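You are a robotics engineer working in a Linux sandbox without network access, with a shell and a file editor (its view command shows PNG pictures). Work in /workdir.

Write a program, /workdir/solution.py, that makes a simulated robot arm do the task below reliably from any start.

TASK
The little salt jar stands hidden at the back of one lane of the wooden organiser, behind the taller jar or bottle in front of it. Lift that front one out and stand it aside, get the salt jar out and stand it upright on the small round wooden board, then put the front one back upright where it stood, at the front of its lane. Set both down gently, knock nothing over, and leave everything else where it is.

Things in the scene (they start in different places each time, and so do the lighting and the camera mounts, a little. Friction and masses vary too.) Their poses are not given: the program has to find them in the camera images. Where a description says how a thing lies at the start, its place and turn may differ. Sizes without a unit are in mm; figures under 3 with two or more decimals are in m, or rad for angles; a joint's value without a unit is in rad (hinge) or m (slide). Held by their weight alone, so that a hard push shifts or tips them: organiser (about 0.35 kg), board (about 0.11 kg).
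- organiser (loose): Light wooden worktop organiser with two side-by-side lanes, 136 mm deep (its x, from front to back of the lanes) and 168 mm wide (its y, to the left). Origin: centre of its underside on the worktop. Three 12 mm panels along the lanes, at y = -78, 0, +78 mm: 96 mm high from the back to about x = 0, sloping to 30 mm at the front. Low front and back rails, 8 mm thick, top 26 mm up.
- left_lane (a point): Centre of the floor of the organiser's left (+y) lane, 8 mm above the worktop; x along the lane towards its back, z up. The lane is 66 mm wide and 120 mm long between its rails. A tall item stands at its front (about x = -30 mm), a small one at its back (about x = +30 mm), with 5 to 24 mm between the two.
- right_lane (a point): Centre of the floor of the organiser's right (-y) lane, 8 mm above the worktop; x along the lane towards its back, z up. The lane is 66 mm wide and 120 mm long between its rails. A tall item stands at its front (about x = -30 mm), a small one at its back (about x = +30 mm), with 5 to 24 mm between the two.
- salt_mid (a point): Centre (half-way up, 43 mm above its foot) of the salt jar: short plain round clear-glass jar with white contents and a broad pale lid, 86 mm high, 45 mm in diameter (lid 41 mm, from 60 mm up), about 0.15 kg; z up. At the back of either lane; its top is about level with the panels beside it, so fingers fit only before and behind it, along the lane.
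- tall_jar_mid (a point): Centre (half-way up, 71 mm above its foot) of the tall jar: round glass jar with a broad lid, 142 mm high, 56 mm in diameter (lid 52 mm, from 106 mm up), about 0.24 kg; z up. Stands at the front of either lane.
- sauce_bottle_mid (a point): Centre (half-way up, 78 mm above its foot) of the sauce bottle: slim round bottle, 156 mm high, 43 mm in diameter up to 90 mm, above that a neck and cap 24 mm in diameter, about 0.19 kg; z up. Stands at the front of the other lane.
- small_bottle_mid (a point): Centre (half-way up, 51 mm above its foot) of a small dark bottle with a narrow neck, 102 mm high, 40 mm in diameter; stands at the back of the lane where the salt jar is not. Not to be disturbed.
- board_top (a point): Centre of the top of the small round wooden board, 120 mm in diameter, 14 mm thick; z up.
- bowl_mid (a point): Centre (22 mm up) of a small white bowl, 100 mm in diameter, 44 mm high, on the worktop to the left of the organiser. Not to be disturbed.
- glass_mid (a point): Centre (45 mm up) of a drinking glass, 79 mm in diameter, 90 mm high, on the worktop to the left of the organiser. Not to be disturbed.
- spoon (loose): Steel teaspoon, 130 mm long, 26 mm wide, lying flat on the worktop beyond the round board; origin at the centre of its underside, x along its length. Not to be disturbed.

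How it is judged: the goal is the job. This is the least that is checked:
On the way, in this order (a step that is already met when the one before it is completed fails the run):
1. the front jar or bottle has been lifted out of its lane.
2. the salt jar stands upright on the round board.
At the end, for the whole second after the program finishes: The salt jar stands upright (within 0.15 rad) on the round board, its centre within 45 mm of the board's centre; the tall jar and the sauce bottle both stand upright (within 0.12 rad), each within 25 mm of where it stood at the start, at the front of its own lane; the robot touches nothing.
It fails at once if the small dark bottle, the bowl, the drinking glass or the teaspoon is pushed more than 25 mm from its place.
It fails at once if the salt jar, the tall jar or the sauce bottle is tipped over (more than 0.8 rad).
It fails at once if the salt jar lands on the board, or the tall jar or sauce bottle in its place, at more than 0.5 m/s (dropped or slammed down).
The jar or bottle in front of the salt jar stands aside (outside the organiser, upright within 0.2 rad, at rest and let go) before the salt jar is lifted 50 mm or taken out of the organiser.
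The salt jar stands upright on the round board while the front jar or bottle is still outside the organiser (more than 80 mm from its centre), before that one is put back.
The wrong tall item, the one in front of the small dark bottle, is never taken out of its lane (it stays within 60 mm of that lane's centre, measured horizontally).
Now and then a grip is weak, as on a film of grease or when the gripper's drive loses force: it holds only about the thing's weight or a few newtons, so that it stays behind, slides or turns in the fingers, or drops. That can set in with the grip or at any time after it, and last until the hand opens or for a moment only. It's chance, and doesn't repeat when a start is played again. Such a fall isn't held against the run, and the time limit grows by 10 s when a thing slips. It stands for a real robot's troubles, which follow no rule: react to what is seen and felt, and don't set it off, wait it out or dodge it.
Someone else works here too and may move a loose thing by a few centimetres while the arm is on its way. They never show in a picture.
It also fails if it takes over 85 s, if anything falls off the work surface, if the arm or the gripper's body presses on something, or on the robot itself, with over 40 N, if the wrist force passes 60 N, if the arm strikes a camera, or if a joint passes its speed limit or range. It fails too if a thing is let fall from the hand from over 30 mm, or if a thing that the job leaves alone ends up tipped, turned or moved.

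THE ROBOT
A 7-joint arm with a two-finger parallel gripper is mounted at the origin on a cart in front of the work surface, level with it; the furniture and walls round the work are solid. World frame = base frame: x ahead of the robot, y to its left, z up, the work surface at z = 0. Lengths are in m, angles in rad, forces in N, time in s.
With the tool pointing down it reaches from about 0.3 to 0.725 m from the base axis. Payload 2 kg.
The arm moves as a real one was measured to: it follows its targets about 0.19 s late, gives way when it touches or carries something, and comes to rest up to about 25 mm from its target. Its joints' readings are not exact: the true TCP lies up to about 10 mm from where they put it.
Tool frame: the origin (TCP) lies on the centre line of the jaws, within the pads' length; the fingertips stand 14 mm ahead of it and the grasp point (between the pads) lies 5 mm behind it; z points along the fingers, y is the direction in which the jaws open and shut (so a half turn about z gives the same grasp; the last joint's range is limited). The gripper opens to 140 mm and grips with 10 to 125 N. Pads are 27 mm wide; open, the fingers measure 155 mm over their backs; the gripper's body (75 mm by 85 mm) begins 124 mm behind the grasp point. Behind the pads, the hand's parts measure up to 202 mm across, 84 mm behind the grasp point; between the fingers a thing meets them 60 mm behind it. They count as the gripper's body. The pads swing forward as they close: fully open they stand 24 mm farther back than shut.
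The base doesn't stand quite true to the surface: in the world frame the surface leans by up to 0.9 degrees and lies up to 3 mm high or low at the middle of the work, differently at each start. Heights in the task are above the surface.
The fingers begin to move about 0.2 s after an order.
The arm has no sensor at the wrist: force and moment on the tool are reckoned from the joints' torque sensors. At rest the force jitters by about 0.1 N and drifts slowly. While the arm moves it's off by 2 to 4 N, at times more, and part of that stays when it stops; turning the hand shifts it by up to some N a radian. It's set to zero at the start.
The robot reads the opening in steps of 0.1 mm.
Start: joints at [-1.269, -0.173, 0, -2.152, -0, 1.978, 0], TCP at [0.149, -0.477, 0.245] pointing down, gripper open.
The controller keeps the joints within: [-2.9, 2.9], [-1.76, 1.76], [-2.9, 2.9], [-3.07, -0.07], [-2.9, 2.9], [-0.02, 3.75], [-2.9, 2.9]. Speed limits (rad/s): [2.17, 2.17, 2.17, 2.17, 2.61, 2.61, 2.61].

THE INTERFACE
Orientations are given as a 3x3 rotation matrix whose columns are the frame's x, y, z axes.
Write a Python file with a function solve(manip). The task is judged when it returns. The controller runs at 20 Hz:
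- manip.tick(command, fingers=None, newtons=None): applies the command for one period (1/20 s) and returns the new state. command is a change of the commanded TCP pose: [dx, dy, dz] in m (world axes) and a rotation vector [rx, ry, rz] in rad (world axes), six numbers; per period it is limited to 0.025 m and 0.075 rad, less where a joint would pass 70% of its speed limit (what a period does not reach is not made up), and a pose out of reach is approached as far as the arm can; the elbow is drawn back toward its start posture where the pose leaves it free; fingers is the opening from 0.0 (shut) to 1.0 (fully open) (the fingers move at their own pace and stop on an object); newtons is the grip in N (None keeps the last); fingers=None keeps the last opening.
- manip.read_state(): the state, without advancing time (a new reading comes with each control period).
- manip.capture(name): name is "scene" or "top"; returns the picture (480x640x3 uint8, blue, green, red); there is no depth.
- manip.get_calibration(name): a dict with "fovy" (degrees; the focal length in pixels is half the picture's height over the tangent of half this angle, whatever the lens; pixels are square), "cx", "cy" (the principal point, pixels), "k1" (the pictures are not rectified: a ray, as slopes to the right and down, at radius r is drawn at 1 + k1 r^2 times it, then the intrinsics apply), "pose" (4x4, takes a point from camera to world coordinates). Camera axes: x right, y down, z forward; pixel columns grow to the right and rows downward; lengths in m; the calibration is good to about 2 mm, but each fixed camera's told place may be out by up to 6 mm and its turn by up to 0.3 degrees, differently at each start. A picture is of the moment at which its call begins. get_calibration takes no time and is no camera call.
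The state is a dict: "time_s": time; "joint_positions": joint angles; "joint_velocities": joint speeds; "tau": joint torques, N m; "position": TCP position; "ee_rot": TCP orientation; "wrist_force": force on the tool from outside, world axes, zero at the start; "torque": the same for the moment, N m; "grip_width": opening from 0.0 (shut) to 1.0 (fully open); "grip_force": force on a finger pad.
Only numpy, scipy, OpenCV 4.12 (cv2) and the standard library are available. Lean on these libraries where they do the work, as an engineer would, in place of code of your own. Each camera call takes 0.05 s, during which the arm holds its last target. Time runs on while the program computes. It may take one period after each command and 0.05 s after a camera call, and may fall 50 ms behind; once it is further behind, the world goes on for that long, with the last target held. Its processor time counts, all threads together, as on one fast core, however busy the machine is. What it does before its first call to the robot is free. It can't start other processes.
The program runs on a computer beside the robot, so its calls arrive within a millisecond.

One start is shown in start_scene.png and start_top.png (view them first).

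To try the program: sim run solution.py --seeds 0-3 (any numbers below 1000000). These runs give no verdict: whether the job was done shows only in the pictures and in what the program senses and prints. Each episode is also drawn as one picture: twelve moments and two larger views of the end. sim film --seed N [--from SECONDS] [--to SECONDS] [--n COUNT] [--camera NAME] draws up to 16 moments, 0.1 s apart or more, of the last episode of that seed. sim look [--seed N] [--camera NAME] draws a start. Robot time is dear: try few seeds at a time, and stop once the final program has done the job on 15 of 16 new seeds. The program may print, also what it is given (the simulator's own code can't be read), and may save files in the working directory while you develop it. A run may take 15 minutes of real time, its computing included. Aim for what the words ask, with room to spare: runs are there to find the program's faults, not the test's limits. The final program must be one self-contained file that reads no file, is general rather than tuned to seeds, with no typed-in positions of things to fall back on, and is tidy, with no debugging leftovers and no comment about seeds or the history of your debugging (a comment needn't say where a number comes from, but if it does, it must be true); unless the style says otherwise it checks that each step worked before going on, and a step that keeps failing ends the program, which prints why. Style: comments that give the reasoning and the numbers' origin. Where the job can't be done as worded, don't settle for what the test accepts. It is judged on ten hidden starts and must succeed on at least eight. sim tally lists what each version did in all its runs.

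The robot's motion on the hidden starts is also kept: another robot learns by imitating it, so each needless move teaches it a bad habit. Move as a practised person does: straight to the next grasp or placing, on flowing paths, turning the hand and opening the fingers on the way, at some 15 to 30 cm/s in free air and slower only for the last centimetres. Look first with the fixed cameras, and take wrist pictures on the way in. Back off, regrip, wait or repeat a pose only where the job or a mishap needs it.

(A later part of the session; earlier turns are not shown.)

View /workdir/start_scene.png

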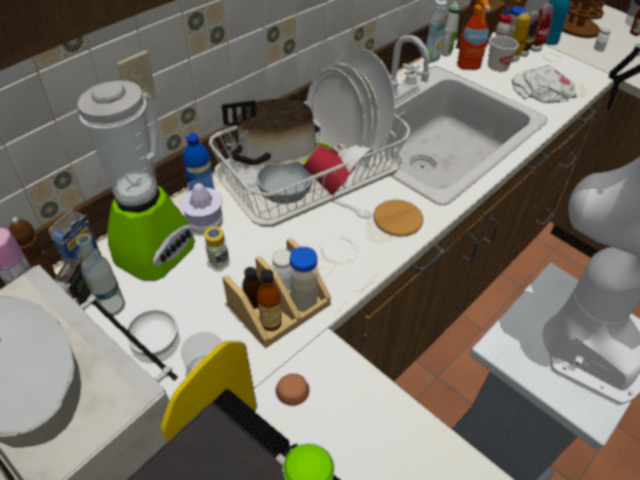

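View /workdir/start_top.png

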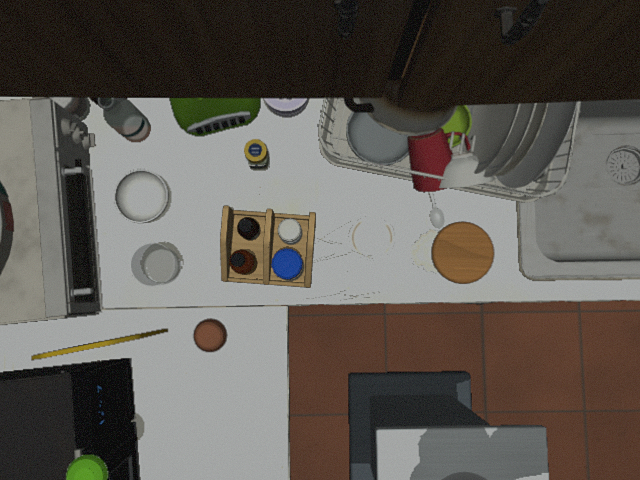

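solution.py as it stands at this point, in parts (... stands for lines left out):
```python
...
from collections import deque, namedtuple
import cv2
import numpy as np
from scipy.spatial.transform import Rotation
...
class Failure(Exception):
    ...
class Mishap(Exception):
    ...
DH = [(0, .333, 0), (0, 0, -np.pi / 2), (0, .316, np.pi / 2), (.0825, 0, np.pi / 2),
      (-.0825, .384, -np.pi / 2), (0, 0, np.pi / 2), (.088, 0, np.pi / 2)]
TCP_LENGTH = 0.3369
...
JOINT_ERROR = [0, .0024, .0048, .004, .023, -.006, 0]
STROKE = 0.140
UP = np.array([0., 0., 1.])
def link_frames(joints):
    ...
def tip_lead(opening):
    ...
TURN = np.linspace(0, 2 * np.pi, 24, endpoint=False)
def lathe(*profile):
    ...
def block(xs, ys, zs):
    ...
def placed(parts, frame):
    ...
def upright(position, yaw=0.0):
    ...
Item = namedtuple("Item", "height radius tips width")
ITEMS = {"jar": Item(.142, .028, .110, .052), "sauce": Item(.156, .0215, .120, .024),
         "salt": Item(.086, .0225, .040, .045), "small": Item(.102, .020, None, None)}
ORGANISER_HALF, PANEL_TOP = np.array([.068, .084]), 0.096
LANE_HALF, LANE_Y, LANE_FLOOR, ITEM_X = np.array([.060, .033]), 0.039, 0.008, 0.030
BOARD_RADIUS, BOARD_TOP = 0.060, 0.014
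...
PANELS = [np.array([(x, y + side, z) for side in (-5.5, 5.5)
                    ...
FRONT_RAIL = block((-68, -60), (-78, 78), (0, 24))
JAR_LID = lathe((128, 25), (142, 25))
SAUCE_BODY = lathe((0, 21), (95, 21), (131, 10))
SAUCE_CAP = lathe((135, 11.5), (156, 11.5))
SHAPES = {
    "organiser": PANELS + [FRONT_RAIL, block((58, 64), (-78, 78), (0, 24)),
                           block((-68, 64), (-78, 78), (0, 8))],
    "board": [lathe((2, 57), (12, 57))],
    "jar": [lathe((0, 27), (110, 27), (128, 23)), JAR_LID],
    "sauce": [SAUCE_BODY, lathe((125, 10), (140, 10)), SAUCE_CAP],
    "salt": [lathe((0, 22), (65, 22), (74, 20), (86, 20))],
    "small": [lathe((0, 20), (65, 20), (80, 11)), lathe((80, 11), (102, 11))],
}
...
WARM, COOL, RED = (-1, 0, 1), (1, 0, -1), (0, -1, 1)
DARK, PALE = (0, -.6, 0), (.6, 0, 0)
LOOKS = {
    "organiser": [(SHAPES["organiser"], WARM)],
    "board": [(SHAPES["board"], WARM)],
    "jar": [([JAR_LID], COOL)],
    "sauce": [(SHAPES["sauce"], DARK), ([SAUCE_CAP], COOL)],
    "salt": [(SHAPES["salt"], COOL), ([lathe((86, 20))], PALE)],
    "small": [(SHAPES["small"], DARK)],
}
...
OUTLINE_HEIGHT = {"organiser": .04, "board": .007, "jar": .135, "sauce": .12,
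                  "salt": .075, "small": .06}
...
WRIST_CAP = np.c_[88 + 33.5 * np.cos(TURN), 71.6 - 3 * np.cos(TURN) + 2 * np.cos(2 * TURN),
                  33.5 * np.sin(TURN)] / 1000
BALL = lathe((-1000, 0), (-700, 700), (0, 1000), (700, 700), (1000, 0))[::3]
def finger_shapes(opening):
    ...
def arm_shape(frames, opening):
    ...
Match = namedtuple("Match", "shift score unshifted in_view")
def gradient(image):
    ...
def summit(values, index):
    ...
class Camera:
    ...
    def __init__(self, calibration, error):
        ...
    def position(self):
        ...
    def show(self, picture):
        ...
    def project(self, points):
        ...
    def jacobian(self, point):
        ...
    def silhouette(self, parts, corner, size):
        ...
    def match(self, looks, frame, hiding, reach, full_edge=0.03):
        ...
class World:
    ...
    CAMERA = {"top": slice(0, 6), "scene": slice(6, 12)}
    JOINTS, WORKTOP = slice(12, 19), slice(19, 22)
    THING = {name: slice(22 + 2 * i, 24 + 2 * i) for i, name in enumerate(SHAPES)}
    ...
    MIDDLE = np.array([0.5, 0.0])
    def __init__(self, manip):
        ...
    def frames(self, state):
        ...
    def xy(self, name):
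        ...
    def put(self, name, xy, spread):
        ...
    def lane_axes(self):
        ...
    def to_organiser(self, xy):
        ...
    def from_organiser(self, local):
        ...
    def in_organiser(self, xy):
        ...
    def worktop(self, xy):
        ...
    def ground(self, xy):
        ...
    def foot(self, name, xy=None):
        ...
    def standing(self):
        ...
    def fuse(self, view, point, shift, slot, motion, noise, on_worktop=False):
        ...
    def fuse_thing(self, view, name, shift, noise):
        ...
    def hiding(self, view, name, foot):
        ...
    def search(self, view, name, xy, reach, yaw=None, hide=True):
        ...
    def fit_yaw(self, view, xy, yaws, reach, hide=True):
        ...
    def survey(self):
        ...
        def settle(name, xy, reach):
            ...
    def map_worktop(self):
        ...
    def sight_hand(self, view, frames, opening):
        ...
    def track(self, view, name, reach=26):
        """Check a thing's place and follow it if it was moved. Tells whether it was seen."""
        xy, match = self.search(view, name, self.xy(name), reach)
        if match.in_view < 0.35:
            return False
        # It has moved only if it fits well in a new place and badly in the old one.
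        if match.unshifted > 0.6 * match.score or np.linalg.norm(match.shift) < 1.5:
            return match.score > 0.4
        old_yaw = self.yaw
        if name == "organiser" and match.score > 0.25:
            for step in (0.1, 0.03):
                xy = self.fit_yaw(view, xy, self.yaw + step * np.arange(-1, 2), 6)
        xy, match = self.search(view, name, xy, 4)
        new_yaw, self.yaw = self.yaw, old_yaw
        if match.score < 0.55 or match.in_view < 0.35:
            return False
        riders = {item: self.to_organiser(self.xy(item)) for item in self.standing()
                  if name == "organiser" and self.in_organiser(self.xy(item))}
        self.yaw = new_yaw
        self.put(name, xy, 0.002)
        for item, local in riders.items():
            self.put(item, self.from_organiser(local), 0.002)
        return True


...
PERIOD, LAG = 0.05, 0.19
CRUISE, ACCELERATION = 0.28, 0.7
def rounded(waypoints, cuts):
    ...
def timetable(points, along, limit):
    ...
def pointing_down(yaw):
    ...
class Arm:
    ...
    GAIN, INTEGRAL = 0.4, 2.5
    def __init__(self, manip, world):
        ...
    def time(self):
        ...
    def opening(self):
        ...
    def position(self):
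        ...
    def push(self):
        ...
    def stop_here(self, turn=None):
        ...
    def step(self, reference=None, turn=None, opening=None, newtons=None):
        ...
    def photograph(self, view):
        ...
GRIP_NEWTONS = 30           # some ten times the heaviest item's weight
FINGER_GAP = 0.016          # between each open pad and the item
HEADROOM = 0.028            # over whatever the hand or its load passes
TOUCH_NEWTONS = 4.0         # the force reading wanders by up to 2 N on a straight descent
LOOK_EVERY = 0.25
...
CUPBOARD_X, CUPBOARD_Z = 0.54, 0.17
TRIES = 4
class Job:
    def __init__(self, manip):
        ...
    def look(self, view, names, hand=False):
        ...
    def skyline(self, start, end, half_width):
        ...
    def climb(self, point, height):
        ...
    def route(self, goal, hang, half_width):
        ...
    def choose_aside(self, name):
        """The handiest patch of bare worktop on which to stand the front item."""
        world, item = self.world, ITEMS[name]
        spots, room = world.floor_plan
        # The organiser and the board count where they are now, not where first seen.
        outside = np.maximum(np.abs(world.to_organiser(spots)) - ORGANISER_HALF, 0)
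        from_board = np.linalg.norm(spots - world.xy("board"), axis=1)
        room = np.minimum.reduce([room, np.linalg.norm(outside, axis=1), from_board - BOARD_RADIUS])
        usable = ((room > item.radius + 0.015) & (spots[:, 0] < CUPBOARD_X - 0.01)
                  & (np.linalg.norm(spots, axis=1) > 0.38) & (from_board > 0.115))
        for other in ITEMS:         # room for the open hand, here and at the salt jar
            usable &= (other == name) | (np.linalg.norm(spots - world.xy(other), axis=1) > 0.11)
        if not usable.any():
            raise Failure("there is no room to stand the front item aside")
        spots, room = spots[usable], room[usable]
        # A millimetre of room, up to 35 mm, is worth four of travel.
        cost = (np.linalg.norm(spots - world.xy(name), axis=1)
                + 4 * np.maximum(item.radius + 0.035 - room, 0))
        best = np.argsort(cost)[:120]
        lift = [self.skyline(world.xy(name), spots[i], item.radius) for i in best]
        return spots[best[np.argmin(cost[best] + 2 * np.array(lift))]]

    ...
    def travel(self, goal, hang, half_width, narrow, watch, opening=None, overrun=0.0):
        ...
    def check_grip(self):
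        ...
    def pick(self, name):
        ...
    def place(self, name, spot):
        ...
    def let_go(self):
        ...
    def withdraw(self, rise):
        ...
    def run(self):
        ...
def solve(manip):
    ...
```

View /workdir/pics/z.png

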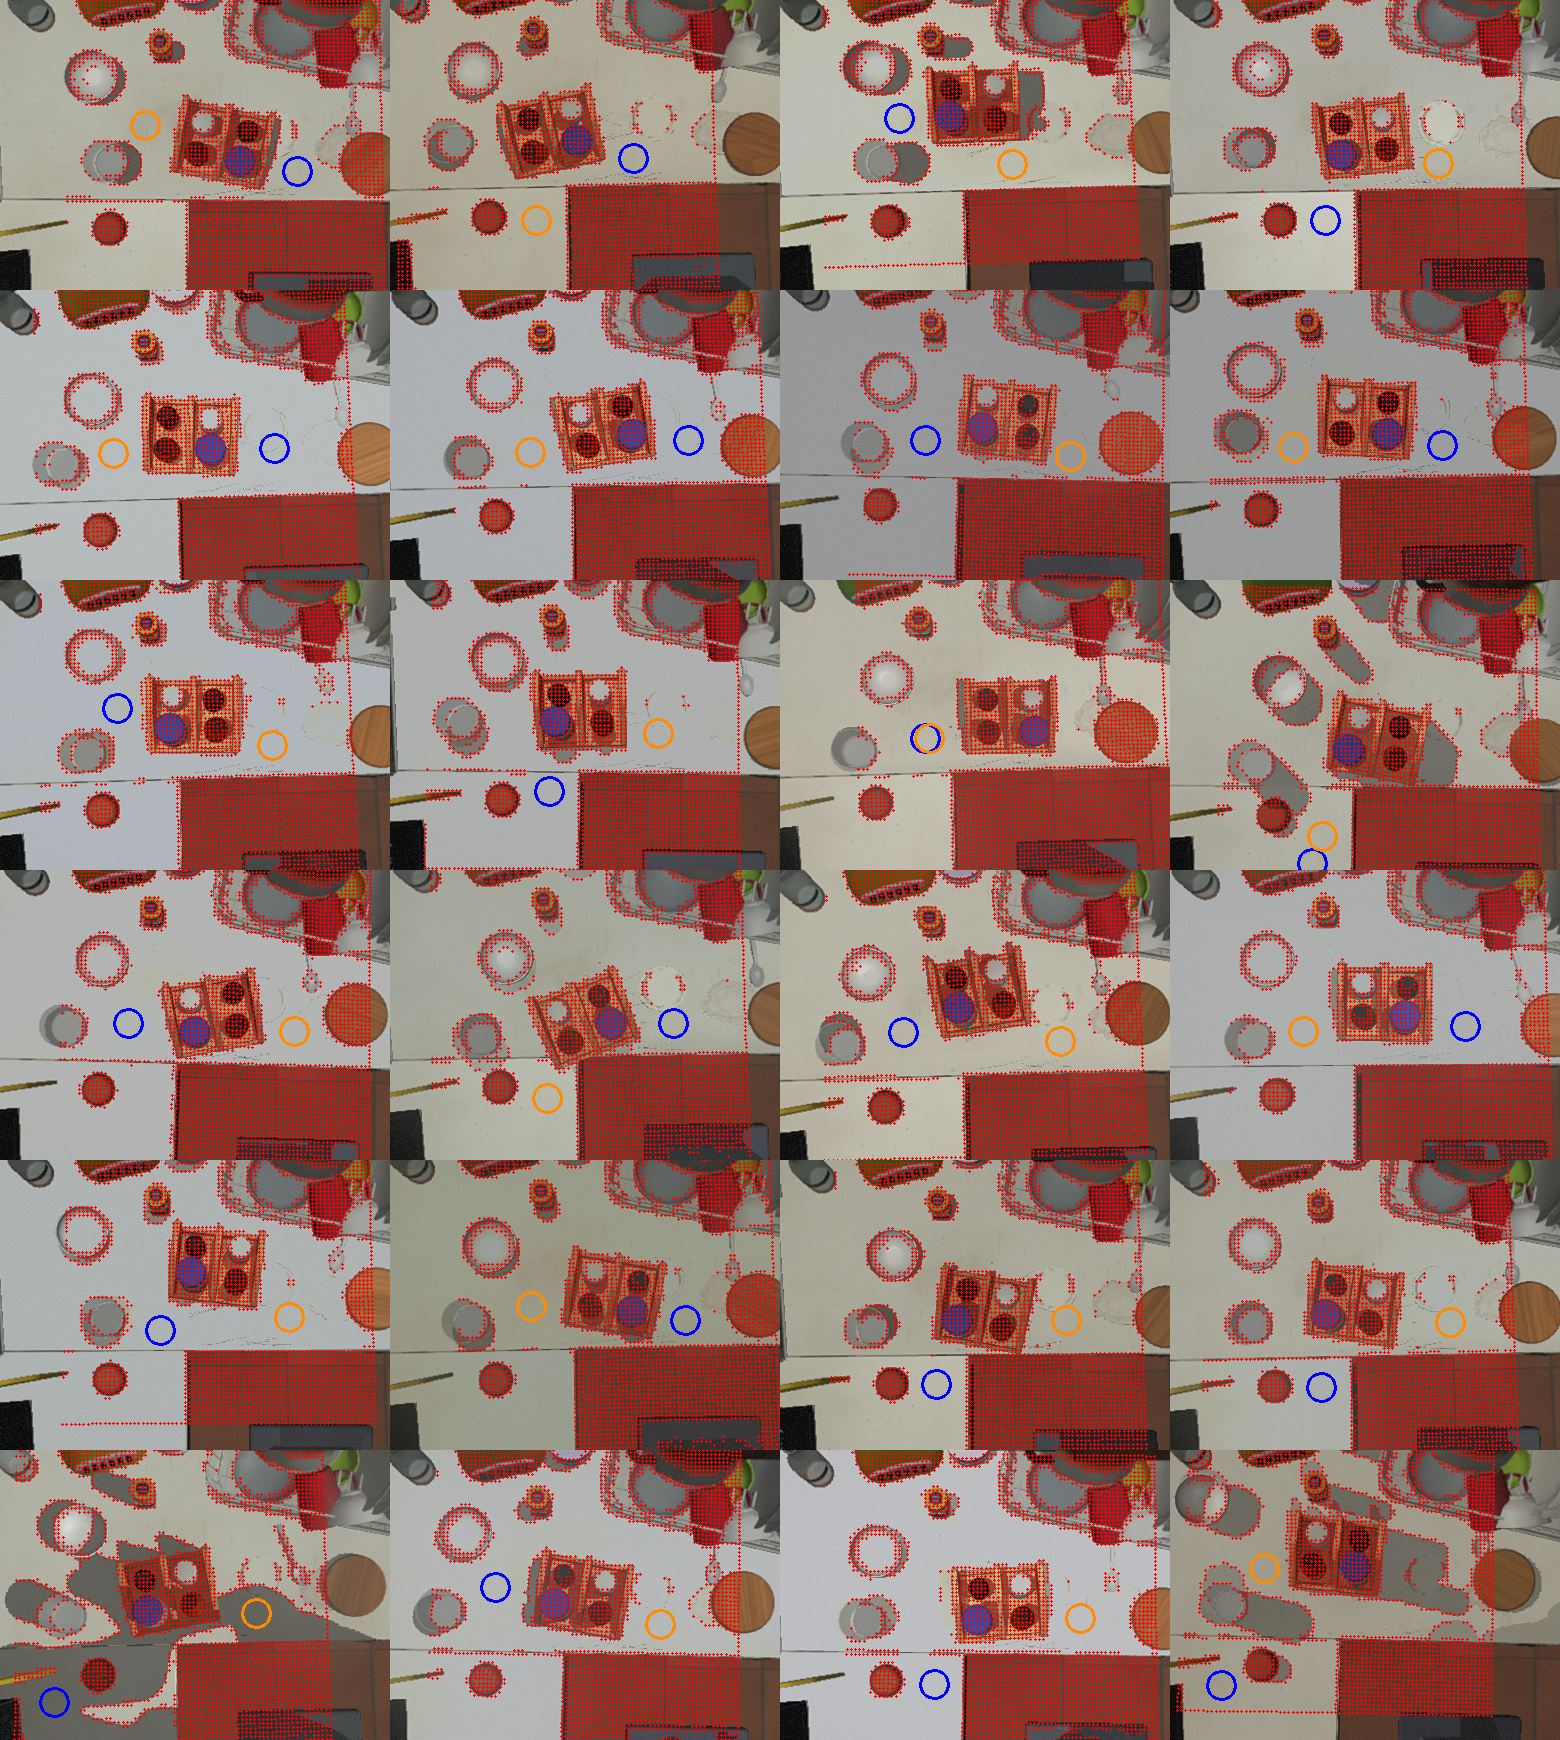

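```bash
cd /workdir; python3 - <<'E'
s=open('solution.py').read()
s=s.replace('''        xy, match = self.search(view, name, self.xy(name), reach)
        if match.in_view''','''        if view == "scene" and name in ("sauce", "salt") and self.in_organiser(self.xy(name)):
            return False            # from the side these two are lost among their neighbours
        xy, match = self.search(view, name, self.xy(name), reach)
        if match.in_view''')
s=s.replace('''        # A millimetre of room, up to 35 mm, is worth four of travel.
        cost = (np.linalg.norm(spots - world.xy(name), axis=1)
                + 4 * np.maximum(item.radius + 0.035 - room, 0))''','''        # A millimetre of room, up to 30 mm, is worth four of travel; and it keeps
        # near the organiser, because farther out stands clutter of unknown height.
        cost = (np.linalg.norm(spots - world.xy(name), axis=1)
                + 4 * np.maximum(item.radius + 0.03 - room, 0)
                + 4 * np.maximum(np.linalg.norm(spots - world.xy("organiser"), axis=1) - 0.2, 0))''')
open('solution.py','w').write(s)
E
cat > tail_dev.py <<'E'


# ---- development recorder
import pickle as _p, hashlib as _h
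class _Rec:
    def __init__(s,m): s.m=m;s.log=[];s.ims=[];s.job=None
    def read_state(s): return s.m.read_state()
    def get_calibration(s,n): return s.m.get_calibration(n)
    def tick(s,c,f=None,n=None):
        st=s.m.tick(c,f,n);a=s.job.arm;s.log.append((st,a.reference.copy(),a.error.copy(),a.trim.copy(),f,s.job.world.held,s.job.world.mean.copy()));return st
    def capture(s,n):
        st=s.m.read_state();im=s.m.capture(n);w=s.job.world;s.ims.append((n,st,im,w.mean.copy(),w.yaw,w.held,None if s.job.grasp is None else s.job.grasp.copy()));return im
_put=World.put
def _putlog(self,name,xy,spread):
    if spread<.01: print('   %.2f put %s moved'%(_R.job.arm.time,name),((xy-self.xy(name))*1e3).round(1),'yaw %.1f'%np.degrees(self.yaw))
    _put(self,name,xy,spread)
World.put=_putlog
def solve(manip):
    global _R
    r=_R=_Rec(manip);r.job=Job(r)
    try: r.job.run()
    except (Failure,Mishap) as e:
        print('%.2f Stopped:'%r.job.arm.time,e)
        for i in range(4): r.capture('scene');r.capture('top')
    finally:
        import glob
        k=[f for f in glob.glob('data/[0-9]*.pkl')]
        key=_h.md5(np.array(r.m.get_calibration('top')['pose']).tobytes()).hexdigest()[:6];print('key',key)
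        _p.dump((r.log,r.ims,{c:r.m.get_calibration(c) for c in('top','scene')}),open(f'data/r_{key}.pkl','wb'))
E
cat > dev.sh <<'E'
cat solution.py tail_dev.py > dev.py
sim run dev.py --seeds $1 > last.txt 2>&1; cat last.txt >> all.txt; grep -v -e 'printed:' last.txt | sed 's/peaks (forces.*limit)://'
awk '/^seed [0-9]+:/{s=$2;sub(":","",s)} /^ *key /{system("mv data/r_"$2".pkl data/run"s".pkl")}' last.txt
E
bash dev.sh 0-1
```

```text
seed 0: ran (26.62 s, 0.52 s of it while the program computed)
   {'wrist_N': 5.66, 'joint_speed': 0.43}
    8.40 placed sauce touched True height 0.7 off [ 0.05164499 -1.77556035]
       8.40 put sauce moved [56.6 98.6] yaw -11.7
    16.30 placed salt touched True height -2.6 off [ 1.57047038 -0.35852195]
       16.30 put salt moved [ -69.7 -316.1] yaw -11.7
    24.15 placed sauce touched True height -0.9 off [0.06080975 1.18611149]
       24.15 put sauce moved [-56.7 -98.6] yaw -11.7
    key e44d80
seed 1: ran (24.52 s, 0.32 s of it while the program computed)
   {'wrist_N': 5.65, 'joint_speed': 0.4}
    8.47 placed jar touched True height 0.2 off [0.72267284 1.35737559]
       8.47 put jar moved [-31.5 -96.7] yaw 11.3
    15.47 placed salt touched True height 0.4 off [-0.16119425 -0.62184637]
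       15.47 put salt moved [ -66.  -343.6] yaw 11.3
    22.07 placed jar touched True height -0.2 off [1.01063658 0.04708147]
       22.07 put jar moved [35.2 99.3] yaw 11.3
    key d7b4d9
seed 0 drawn, picture: /workdir/pics/film_35_0.png
seed 1 drawn, picture: /workdir/pics/film_35_1.png
2 run
```

View /workdir/pics/film_35_0.png

```bash
cd /workdir; python3 -c "import matplotlib" ; cat > plot.py <<'E'
import sys,pickle,cv2,numpy as np
from solution import link_frames
def plot(k,t0=0,t1=99):
    log,ims,cal=pickle.load(open(f'data/run{k}.pkl','rb'));log=[l for l in log if t0<=l[0]['time_s']<=t1]
    t=np.array([l[0]['time_s'] for l in log]);P=np.array([link_frames(l[0]['joint_positions']+l[6][12:19])[7][:3,3] for l in log])
    V=np.linalg.norm(np.gradient(P,t,axis=0),axis=1)
    pans=[('pos mm',P*1e3,-50,600),('speed',V[:,None]*1e3,0,400),('err mm',np.array([l[2][:3] for l in log])*1e3,-8,8),('err deg',np.degrees([l[2][3:] for l in log]),-2,2),('F',np.array([l[0]['wrist_force'] for l in log]),-8,8),('width,gripN',np.array([[l[0]['grip_width']*140,l[0]['grip_force']] for l in log]),0,100)]
    out=[]
    for n,Y,a,b in pans:
        im=np.full((200,1800,3),255,np.uint8);X=lambda x:(x-t[0])/(t[-1]-t[0])*1799
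        for s in range(int(t[0])+1,int(t[-1])+1): cv2.line(im,(int(X(s)),0),(int(X(s)),200),(220,)*3);cv2.putText(im,str(s),(int(X(s)),195),0,.4,(0,0,0))
        for f in (0,.25,.5,.75): cv2.line(im,(0,int(200*f)),(1800,int(200*f)),(200,)*3 if f else (0,0,0));cv2.putText(im,'%g'%(b-(b-a)*f),(0,int(200*f)+12),0,.4,(0,0,0))
        for y,c in zip(Y.T,[(0,0,255),(0,160,0),(255,0,0)]): cv2.polylines(im,[np.c_[X(t),(b-y)/(b-a)*200].astype(np.int32)],False,c,1,cv2.LINE_AA)
        cv2.putText(im,n,(60,15),0,.5,(0,0,0));out.append(im)
    cv2.imwrite('pics/p.png',np.vstack(out))
plot(*[float(a) if i else a for i,a in enumerate(sys.argv[1:])])
E
python3 plot.py 0
```

View /workdir/pics/p.png

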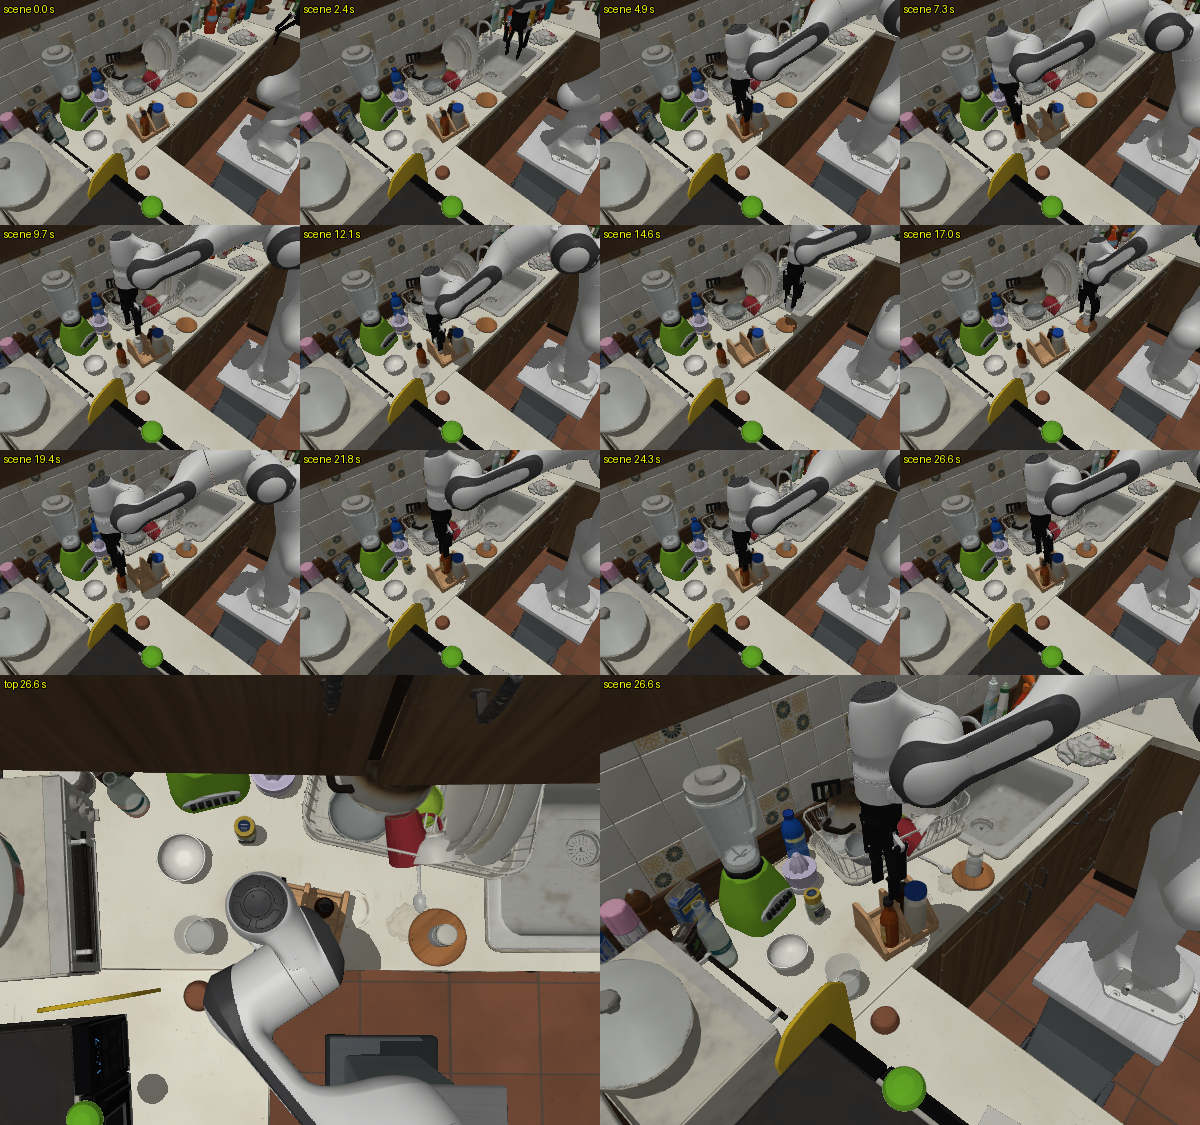

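```text
Traceback (most recent call last):
  File "<string>", line 1, in <module>
    import matplotlib
ModuleNotFoundError: No module named 'matplotlib'
```

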